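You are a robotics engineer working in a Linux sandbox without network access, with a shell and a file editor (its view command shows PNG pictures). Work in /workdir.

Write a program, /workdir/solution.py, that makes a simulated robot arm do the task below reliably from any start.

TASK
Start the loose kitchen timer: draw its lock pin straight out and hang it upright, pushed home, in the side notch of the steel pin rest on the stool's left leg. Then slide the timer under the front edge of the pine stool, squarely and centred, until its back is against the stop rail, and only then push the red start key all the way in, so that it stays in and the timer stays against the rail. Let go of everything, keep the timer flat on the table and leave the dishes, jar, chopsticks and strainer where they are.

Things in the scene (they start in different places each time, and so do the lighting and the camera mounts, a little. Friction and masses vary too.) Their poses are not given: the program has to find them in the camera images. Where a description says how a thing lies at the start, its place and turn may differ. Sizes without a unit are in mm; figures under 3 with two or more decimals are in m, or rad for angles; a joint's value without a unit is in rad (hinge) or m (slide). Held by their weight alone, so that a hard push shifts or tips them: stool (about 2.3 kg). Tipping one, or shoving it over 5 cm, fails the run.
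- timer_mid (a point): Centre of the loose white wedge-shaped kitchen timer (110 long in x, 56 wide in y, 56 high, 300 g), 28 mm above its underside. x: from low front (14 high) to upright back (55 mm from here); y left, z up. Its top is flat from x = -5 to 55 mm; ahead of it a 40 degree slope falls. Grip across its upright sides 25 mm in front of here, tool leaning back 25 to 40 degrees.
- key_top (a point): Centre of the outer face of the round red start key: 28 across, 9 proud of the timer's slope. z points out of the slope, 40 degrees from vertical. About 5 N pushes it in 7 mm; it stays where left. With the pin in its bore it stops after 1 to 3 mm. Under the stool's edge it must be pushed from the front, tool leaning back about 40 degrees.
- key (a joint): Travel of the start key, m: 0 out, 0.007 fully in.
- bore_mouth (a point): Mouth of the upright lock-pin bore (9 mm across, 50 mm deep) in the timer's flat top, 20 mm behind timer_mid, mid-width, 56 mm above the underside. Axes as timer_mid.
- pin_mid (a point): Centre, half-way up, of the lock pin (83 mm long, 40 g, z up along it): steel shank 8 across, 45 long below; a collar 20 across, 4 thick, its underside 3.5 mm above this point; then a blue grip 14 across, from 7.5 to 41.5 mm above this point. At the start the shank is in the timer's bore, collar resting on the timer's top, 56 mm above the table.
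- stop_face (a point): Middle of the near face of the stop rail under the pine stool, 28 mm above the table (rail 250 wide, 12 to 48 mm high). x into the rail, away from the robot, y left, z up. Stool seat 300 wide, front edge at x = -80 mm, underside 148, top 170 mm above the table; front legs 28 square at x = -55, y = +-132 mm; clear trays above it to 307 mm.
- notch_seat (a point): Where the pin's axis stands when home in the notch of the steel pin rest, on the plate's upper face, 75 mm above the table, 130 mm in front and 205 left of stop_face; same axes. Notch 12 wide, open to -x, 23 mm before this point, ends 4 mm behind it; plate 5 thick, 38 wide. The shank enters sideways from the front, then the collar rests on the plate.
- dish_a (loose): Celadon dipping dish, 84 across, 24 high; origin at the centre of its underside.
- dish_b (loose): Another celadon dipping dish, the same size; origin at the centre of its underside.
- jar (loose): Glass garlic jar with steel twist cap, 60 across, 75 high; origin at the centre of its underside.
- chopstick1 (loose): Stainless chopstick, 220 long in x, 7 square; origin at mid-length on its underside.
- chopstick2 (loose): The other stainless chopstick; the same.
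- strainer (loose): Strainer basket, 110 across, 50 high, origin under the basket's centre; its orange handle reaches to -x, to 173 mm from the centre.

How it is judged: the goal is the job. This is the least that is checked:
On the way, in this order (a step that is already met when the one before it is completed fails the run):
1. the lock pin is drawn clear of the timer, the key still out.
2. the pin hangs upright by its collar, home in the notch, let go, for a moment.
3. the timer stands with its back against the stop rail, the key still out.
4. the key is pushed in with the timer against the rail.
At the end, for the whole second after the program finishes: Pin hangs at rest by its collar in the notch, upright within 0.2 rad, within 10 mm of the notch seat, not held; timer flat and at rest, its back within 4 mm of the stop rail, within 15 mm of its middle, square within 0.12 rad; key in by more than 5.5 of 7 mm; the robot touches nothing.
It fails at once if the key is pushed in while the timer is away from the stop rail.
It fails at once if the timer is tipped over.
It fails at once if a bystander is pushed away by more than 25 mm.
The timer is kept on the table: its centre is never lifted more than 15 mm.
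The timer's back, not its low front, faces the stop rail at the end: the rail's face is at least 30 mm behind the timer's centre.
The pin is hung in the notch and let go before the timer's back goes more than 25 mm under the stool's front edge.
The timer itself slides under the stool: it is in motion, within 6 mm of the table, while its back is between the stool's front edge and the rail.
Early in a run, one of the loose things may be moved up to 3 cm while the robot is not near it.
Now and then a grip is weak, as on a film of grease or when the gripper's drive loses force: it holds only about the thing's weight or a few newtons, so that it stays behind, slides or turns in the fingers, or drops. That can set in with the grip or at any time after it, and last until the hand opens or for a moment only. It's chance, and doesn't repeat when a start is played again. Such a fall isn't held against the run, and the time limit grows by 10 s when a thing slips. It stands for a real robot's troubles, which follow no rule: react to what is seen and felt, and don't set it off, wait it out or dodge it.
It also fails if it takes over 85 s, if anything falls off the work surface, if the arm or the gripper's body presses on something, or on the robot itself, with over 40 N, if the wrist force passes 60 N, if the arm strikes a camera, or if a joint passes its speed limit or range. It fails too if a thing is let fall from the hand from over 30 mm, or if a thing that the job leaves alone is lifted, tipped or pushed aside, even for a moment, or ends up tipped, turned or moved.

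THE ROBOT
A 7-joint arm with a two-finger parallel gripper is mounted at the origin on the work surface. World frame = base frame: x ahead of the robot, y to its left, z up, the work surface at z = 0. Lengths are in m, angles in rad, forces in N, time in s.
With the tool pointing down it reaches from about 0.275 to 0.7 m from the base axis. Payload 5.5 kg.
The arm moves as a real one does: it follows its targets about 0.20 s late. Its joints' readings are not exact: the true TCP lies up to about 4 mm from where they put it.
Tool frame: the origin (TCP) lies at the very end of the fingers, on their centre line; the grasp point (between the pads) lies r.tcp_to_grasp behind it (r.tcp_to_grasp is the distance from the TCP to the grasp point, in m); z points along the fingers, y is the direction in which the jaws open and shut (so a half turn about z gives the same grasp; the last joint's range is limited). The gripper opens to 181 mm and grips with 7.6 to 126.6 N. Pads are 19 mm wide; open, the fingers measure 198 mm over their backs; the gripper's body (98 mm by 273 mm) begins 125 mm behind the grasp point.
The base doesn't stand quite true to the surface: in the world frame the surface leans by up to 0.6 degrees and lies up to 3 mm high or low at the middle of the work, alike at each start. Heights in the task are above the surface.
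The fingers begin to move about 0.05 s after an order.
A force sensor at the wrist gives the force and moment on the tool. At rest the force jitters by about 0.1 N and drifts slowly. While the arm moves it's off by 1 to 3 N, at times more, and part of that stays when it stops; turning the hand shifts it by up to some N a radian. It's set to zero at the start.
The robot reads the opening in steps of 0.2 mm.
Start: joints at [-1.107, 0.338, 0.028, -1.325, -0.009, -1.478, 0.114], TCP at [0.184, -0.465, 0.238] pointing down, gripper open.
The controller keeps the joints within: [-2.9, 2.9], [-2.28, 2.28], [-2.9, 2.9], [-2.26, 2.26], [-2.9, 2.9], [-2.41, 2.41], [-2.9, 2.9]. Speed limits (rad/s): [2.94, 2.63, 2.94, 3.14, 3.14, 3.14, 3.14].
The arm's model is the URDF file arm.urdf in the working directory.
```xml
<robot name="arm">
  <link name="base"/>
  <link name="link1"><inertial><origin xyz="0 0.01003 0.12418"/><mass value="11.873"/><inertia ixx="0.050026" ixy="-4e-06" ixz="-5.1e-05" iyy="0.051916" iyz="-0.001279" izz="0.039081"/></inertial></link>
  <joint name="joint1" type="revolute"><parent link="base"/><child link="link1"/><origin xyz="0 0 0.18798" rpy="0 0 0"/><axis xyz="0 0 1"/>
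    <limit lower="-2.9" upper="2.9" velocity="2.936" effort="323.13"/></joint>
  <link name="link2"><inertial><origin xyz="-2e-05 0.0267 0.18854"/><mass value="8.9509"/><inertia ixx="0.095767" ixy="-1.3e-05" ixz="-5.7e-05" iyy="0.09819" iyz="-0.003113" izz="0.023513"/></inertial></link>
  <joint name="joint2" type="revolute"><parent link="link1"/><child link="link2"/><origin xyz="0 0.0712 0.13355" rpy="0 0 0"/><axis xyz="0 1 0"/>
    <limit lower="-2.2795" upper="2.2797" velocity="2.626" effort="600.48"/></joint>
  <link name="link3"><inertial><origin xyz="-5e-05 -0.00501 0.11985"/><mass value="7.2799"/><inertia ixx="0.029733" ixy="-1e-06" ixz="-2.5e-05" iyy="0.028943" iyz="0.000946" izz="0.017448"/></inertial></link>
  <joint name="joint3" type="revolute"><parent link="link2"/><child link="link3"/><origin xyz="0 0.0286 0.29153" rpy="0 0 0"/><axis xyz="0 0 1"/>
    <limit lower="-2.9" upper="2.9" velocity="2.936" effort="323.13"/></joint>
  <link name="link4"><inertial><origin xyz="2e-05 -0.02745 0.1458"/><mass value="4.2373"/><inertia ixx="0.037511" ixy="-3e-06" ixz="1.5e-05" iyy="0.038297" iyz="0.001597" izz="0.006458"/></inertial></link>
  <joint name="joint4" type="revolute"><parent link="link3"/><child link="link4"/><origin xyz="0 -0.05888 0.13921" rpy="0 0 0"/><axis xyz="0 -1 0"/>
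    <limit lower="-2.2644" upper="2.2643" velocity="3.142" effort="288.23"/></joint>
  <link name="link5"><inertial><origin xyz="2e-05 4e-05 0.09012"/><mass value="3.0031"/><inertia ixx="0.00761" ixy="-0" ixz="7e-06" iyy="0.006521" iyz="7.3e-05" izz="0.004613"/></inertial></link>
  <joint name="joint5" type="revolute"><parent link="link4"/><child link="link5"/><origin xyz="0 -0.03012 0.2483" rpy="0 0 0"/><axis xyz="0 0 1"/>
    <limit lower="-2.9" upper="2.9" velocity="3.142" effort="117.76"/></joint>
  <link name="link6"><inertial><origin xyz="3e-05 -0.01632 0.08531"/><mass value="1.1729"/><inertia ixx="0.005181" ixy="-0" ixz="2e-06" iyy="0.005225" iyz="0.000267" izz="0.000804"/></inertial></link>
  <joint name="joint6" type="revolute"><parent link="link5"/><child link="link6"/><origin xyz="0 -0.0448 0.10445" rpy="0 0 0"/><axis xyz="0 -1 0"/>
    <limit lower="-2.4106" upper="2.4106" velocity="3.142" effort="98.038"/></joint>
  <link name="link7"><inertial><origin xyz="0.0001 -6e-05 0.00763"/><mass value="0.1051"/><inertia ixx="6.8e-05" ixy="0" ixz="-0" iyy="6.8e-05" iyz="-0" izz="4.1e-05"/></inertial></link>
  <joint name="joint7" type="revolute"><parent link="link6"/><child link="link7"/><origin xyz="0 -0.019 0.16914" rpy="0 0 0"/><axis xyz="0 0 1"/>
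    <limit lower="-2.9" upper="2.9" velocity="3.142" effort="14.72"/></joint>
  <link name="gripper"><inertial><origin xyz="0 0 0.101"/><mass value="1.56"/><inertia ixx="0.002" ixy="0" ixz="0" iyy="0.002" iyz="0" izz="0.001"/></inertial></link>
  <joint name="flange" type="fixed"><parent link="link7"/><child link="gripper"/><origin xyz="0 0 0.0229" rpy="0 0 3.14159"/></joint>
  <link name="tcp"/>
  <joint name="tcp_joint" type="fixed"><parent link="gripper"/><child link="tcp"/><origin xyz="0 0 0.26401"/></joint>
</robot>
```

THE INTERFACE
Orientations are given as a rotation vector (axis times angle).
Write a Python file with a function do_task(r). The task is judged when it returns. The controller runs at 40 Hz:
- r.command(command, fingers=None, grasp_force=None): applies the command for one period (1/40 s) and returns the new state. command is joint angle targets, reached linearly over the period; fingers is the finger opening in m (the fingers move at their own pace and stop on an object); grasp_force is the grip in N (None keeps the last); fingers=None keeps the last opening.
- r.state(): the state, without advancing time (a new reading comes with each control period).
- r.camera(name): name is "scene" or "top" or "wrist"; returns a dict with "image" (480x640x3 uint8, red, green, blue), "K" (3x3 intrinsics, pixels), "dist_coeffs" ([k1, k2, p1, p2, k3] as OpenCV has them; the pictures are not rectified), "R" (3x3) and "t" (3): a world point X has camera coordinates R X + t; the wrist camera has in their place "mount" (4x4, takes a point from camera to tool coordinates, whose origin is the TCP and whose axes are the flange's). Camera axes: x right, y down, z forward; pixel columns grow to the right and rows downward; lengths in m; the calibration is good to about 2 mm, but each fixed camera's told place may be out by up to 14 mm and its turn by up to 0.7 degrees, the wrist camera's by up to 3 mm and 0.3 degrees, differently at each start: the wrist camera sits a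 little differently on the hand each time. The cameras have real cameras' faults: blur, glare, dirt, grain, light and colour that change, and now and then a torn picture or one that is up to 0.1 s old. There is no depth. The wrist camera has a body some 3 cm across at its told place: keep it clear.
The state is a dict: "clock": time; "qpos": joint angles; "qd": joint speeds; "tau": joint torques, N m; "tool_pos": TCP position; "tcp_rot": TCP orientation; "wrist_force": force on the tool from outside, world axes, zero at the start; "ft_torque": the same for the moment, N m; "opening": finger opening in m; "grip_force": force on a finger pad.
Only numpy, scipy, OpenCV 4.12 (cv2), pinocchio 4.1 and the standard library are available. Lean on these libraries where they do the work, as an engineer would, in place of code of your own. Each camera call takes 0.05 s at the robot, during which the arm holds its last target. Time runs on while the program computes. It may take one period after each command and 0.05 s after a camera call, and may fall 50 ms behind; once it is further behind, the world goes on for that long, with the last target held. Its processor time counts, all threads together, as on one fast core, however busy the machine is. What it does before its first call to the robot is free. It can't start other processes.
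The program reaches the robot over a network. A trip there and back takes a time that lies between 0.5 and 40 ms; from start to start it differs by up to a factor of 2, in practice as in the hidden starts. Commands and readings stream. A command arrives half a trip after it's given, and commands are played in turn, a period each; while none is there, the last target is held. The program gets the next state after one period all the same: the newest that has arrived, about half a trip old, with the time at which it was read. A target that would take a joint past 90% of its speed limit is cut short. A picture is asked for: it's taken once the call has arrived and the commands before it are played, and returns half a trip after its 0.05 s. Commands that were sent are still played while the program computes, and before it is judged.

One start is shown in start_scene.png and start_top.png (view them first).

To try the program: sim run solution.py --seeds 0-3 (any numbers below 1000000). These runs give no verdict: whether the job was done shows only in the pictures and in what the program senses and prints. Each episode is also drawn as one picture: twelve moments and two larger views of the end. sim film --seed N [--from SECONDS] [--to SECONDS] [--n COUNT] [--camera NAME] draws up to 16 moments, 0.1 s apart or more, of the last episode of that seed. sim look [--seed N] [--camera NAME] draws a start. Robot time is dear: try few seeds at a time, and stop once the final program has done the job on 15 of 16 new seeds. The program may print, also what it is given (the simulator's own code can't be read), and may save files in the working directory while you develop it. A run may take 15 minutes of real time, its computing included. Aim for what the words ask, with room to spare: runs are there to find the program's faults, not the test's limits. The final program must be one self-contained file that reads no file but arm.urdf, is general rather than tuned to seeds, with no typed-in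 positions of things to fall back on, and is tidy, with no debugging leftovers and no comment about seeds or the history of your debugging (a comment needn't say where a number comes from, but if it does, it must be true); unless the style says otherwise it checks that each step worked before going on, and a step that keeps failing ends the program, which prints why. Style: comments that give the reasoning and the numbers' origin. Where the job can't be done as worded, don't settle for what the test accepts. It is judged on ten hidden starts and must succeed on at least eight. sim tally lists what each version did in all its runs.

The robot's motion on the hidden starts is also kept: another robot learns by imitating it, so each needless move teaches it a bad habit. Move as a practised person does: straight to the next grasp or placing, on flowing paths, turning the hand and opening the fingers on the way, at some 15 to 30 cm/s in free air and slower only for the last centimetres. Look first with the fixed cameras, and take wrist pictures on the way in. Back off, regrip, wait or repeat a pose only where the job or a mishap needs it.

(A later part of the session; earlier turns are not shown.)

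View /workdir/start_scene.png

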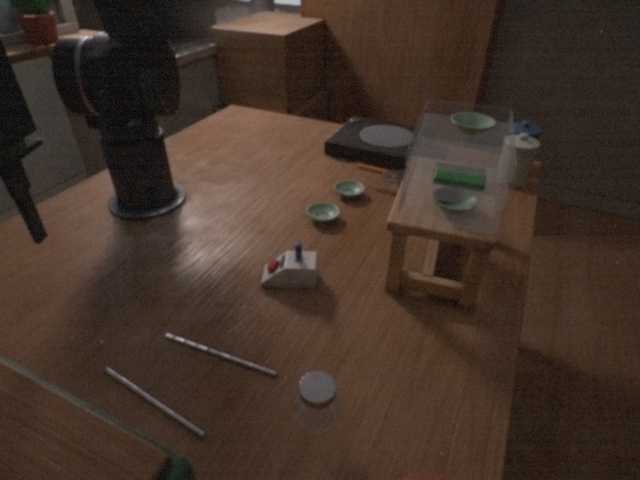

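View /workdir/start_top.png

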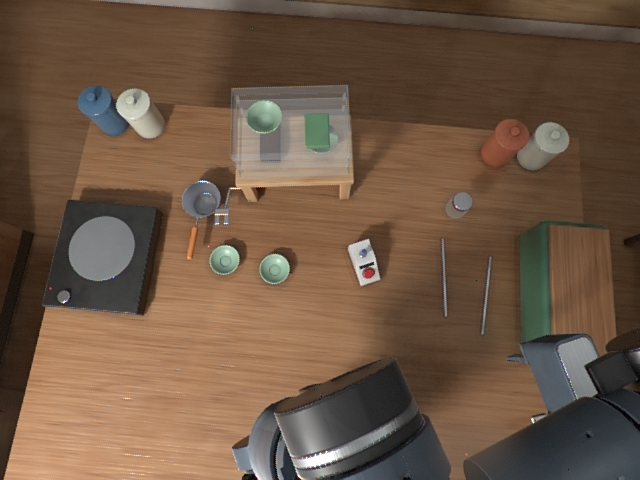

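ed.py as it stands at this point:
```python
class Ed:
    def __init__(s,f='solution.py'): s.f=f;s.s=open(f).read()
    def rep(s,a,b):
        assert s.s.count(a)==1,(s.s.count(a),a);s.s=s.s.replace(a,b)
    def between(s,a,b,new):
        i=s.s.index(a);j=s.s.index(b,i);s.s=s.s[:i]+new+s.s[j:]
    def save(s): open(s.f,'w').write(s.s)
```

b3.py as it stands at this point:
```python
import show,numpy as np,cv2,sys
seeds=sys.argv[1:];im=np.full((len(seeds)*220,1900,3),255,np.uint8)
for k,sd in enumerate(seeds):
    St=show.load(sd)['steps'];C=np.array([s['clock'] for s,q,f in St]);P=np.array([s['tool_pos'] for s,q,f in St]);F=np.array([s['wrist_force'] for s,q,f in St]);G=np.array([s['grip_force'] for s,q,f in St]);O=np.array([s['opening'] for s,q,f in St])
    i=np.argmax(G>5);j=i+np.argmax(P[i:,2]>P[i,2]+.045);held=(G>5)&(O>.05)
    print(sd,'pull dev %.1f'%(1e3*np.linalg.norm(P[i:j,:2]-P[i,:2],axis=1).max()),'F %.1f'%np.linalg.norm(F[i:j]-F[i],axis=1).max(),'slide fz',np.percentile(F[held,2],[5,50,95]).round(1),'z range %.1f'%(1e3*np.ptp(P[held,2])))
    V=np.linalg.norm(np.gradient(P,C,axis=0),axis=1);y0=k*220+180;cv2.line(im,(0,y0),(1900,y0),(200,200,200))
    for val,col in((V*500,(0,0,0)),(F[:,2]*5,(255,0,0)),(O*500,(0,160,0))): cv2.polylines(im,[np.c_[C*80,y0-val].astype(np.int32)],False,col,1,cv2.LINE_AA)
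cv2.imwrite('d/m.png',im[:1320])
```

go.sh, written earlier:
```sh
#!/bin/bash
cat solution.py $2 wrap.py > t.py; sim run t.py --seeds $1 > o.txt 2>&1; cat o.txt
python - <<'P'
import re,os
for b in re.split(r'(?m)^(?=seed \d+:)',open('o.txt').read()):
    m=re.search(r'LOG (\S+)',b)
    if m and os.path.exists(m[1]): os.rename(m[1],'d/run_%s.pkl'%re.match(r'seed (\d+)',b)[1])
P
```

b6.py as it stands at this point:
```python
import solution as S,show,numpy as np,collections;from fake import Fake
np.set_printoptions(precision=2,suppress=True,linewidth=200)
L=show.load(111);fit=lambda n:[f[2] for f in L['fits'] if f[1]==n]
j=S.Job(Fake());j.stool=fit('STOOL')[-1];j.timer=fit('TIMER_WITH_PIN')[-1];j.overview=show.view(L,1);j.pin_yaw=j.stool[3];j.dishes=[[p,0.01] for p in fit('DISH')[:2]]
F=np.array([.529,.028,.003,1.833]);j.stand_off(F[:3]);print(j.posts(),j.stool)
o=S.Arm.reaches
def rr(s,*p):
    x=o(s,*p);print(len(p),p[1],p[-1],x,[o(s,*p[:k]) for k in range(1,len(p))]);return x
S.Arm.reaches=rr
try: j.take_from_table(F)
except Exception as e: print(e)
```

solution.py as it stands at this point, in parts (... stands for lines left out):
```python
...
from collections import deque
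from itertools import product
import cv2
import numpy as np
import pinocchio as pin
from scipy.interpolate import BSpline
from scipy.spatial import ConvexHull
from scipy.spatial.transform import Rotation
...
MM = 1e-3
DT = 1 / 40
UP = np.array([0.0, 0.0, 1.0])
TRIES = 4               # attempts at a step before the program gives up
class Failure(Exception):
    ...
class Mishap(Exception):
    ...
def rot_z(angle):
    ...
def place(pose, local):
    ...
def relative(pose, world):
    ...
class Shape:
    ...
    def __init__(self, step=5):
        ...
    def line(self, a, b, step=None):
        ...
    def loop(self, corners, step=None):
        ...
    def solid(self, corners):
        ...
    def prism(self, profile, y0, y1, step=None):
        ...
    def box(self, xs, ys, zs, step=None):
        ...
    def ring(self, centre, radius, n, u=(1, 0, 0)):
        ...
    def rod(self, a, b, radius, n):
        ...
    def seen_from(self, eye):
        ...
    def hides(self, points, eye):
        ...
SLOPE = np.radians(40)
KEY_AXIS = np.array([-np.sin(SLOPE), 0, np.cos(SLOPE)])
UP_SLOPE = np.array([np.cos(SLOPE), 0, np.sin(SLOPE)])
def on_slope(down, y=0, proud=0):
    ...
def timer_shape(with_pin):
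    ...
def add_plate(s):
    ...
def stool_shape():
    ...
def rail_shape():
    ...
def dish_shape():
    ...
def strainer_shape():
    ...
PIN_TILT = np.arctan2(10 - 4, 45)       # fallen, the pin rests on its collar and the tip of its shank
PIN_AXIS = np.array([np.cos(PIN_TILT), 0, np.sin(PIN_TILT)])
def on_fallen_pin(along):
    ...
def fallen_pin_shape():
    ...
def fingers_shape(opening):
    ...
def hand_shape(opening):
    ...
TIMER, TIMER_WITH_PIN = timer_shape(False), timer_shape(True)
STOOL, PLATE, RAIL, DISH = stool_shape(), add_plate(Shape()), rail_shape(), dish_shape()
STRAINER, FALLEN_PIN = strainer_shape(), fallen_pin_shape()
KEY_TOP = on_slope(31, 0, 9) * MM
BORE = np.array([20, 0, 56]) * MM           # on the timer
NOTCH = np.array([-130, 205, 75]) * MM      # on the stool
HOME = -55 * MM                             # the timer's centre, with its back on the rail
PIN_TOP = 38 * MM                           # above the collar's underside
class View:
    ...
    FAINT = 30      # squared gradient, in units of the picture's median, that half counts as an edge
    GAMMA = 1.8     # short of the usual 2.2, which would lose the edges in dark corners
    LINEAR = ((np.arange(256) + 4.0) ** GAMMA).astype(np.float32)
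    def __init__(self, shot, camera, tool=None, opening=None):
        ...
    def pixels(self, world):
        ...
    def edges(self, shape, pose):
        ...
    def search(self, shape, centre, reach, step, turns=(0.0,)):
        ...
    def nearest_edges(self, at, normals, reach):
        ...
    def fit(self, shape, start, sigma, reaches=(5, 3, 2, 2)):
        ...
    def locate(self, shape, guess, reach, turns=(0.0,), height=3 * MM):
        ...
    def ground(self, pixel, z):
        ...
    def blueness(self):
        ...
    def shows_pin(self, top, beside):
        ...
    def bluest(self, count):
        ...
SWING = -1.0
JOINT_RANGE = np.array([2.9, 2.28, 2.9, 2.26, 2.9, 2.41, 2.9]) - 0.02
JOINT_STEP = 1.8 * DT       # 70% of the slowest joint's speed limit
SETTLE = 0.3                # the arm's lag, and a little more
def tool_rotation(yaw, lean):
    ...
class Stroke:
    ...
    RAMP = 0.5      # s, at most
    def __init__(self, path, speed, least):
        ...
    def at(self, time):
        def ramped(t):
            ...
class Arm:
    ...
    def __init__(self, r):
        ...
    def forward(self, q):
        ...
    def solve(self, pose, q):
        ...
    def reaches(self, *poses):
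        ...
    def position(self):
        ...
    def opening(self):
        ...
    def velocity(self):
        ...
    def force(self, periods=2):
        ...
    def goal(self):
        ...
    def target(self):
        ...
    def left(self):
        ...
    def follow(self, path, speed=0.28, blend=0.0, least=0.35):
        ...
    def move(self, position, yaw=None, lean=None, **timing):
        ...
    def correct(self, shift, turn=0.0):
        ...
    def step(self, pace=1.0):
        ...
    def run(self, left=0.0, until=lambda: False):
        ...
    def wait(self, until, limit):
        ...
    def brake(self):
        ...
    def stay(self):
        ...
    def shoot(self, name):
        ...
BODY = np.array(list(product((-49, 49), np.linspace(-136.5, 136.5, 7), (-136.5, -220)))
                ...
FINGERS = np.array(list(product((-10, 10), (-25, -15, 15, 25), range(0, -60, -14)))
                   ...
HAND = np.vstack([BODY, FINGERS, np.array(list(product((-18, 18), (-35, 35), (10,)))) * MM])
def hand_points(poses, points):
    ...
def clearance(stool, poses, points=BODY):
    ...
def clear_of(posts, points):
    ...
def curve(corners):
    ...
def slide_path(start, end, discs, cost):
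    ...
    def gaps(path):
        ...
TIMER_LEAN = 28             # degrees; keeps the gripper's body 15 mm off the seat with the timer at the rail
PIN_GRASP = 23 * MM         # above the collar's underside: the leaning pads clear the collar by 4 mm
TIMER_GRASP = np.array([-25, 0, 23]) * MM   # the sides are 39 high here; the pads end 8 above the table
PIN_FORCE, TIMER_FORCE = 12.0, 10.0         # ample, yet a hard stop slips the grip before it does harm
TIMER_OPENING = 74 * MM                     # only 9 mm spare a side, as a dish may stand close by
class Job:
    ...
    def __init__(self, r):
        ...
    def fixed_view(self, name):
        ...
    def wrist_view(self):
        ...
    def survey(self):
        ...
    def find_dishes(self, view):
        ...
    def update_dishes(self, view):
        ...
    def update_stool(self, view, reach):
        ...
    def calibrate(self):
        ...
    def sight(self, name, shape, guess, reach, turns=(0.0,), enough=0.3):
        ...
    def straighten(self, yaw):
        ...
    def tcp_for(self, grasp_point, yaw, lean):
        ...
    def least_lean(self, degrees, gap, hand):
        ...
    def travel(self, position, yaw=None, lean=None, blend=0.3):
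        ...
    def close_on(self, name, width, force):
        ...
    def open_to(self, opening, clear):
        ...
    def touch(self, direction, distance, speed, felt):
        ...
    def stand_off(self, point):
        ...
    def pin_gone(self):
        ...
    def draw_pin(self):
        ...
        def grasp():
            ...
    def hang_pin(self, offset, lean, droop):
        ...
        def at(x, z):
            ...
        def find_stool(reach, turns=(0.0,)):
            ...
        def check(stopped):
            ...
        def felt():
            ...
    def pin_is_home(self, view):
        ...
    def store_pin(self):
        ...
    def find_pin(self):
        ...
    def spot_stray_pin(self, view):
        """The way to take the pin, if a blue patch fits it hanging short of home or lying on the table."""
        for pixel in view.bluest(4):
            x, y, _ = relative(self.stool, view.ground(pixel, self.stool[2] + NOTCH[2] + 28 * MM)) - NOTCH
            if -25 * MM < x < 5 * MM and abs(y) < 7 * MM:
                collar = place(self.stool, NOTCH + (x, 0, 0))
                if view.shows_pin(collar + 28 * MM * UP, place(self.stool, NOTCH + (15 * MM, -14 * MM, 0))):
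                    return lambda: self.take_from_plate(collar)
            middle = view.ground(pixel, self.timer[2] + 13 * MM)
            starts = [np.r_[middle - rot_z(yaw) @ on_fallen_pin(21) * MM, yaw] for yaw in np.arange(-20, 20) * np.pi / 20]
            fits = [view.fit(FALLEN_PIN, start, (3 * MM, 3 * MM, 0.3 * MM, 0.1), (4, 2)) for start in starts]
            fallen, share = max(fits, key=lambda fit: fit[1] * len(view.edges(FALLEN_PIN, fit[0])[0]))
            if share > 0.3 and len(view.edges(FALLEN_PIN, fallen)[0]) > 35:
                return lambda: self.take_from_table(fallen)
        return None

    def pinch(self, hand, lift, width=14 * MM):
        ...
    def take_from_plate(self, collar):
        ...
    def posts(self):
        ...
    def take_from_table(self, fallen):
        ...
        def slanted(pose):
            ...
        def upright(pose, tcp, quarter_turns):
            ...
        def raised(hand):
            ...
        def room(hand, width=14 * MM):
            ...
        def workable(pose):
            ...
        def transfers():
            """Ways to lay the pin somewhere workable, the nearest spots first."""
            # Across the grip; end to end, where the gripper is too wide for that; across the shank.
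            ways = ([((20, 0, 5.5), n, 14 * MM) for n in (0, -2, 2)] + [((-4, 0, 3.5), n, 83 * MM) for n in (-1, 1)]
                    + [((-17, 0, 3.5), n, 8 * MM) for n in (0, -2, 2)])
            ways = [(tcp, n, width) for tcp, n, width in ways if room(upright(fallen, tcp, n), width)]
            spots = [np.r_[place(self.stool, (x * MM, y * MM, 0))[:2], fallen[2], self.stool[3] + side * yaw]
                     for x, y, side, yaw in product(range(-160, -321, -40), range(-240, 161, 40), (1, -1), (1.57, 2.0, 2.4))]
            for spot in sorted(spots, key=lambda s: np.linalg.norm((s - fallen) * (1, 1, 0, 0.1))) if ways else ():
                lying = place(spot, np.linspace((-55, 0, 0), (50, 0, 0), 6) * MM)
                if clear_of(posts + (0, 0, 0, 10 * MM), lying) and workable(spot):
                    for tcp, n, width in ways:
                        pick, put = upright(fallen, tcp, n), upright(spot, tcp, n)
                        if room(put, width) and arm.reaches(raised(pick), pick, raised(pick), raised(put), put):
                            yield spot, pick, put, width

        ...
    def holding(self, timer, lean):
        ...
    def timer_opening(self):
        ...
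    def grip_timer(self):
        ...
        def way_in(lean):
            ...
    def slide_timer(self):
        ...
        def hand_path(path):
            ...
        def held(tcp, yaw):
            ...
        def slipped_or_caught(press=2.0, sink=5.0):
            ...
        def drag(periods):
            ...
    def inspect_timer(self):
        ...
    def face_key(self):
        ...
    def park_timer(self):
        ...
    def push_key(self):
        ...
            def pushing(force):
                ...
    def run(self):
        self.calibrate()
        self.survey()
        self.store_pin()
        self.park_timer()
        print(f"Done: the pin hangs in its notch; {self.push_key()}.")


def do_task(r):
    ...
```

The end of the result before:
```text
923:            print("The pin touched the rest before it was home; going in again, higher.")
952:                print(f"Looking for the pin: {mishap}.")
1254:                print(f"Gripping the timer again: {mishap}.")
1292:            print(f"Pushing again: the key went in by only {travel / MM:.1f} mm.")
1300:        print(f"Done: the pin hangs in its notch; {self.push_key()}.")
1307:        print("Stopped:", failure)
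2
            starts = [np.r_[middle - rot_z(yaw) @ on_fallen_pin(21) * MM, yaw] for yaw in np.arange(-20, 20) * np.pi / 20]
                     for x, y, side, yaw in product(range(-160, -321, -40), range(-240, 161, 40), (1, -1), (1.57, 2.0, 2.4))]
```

```bash
cd /workdir && cat > e2.py <<'E'
from ed import Ed
e=Ed()
e.rep('''        print(f"Done: the pin hangs in its notch; {self.push_key()}.")''','''        report = self.push_key()
        print(f"Done: the pin hangs in its notch; {report}.")''')
e.rep('''            starts = [np.r_[middle - rot_z(yaw) @ on_fallen_pin(21) * MM, yaw] for yaw in np.arange(-20, 20) * np.pi / 20]
''','''            yaws = np.arange(-20, 20) * np.pi / 20
            starts = [np.r_[middle - rot_z(yaw) @ on_fallen_pin(21) * MM, yaw] for yaw in yaws]
''')
e.rep('''            spots = [np.r_[place(self.stool, (x * MM, y * MM, 0))[:2], fallen[2], self.stool[3] + side * yaw]
                     for x, y, side, yaw in product(range(-160, -321, -40), range(-240, 161, 40), (1, -1), (1.57, 2.0, 2.4))]
''','''            grid = product(range(-160, -321, -40), range(-240, 161, 40), (1, -1), (1.57, 2.0, 2.4))
            spots = [np.r_[place(self.stool, (x * MM, y * MM, 0))[:2], fallen[2], self.stool[3] + side * yaw]
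                     for x, y, side, yaw in grid]
''')
e.save()
E
python e2.py; python -m pyflakes --version; python -c "import solution"
cat > f_moved.py <<'E'

_g0=Job.grip_timer
def _g(s):
    if not hasattr(s,'_m'): s._m=1; s.timer=s.timer+np.array([.018,-.024,0,.08])
    return _g0(s)
Job.grip_timer=_g
E
./go.sh 120 f_moved.py; ./go.sh 121-122; python b3.py 120 121 122
```

```text
4.1.0 Python 3.13.15 on Linux
seed 120: ran (22.18 s, 0.23 s of it while the program computed)
  peaks (forces smoothed over 0.04 s; joint_speed as a share of its limit): {'wrist_N': 19.16, 'joint_speed': 0.37}
  printed:
    Done: the pin hangs in its notch; the key was felt to go in by 6.8 mm to its stop; the timer is -1.2 mm from the rail, 1.2 mm off centre and turned by -0.003 rad.
    LOG d/run_0.52753.pkl
seed 120 drawn, picture: /workdir/pics/film_64_120.png
1 run
seed 121: ran (21.91 s, 0.26 s of it while the program computed)
  peaks (forces smoothed over 0.04 s; joint_speed as a share of its limit): {'wrist_N': 17.88, 'joint_speed': 0.4}
  printed:
    Done: the pin hangs in its notch; the key was felt to go in by 7.0 mm to its stop; the timer is -0.8 mm from the rail, 0.4 mm off centre and turned by -0.000 rad.
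    LOG d/run_0.52968.pkl
seed 122: ran (21.98 s, 0.2 s of it while the program computed)
  peaks (forces smoothed over 0.04 s; joint_speed as a share of its limit): {'wrist_N': 15.53, 'joint_speed': 0.39}
  printed:
    Done: the pin hangs in its notch; the key was felt to go in by 6.7 mm to its stop; the timer is -0.5 mm from the rail, 0.6 mm off centre and turned by 0.005 rad.
    LOG d/run_0.49822.pkl
seed 121 drawn, picture: /workdir/pics/film_66_121.png
seed 122 drawn, picture: /workdir/pics/film_66_122.png
2 run
120 pull dev 3.0 F 2.4 slide fz [-3.8  1.8 13.9] z range 0.6
121 pull dev 3.5 F 2.7 slide fz [-3.3  2.5 13.4] z range 1.1
122 pull dev 2.8 F 1.8 slide fz [-3.   0.7 10.7] z range 0.9
```

View /workdir/d/m.png

View /workdir/pics/film_66_121.png

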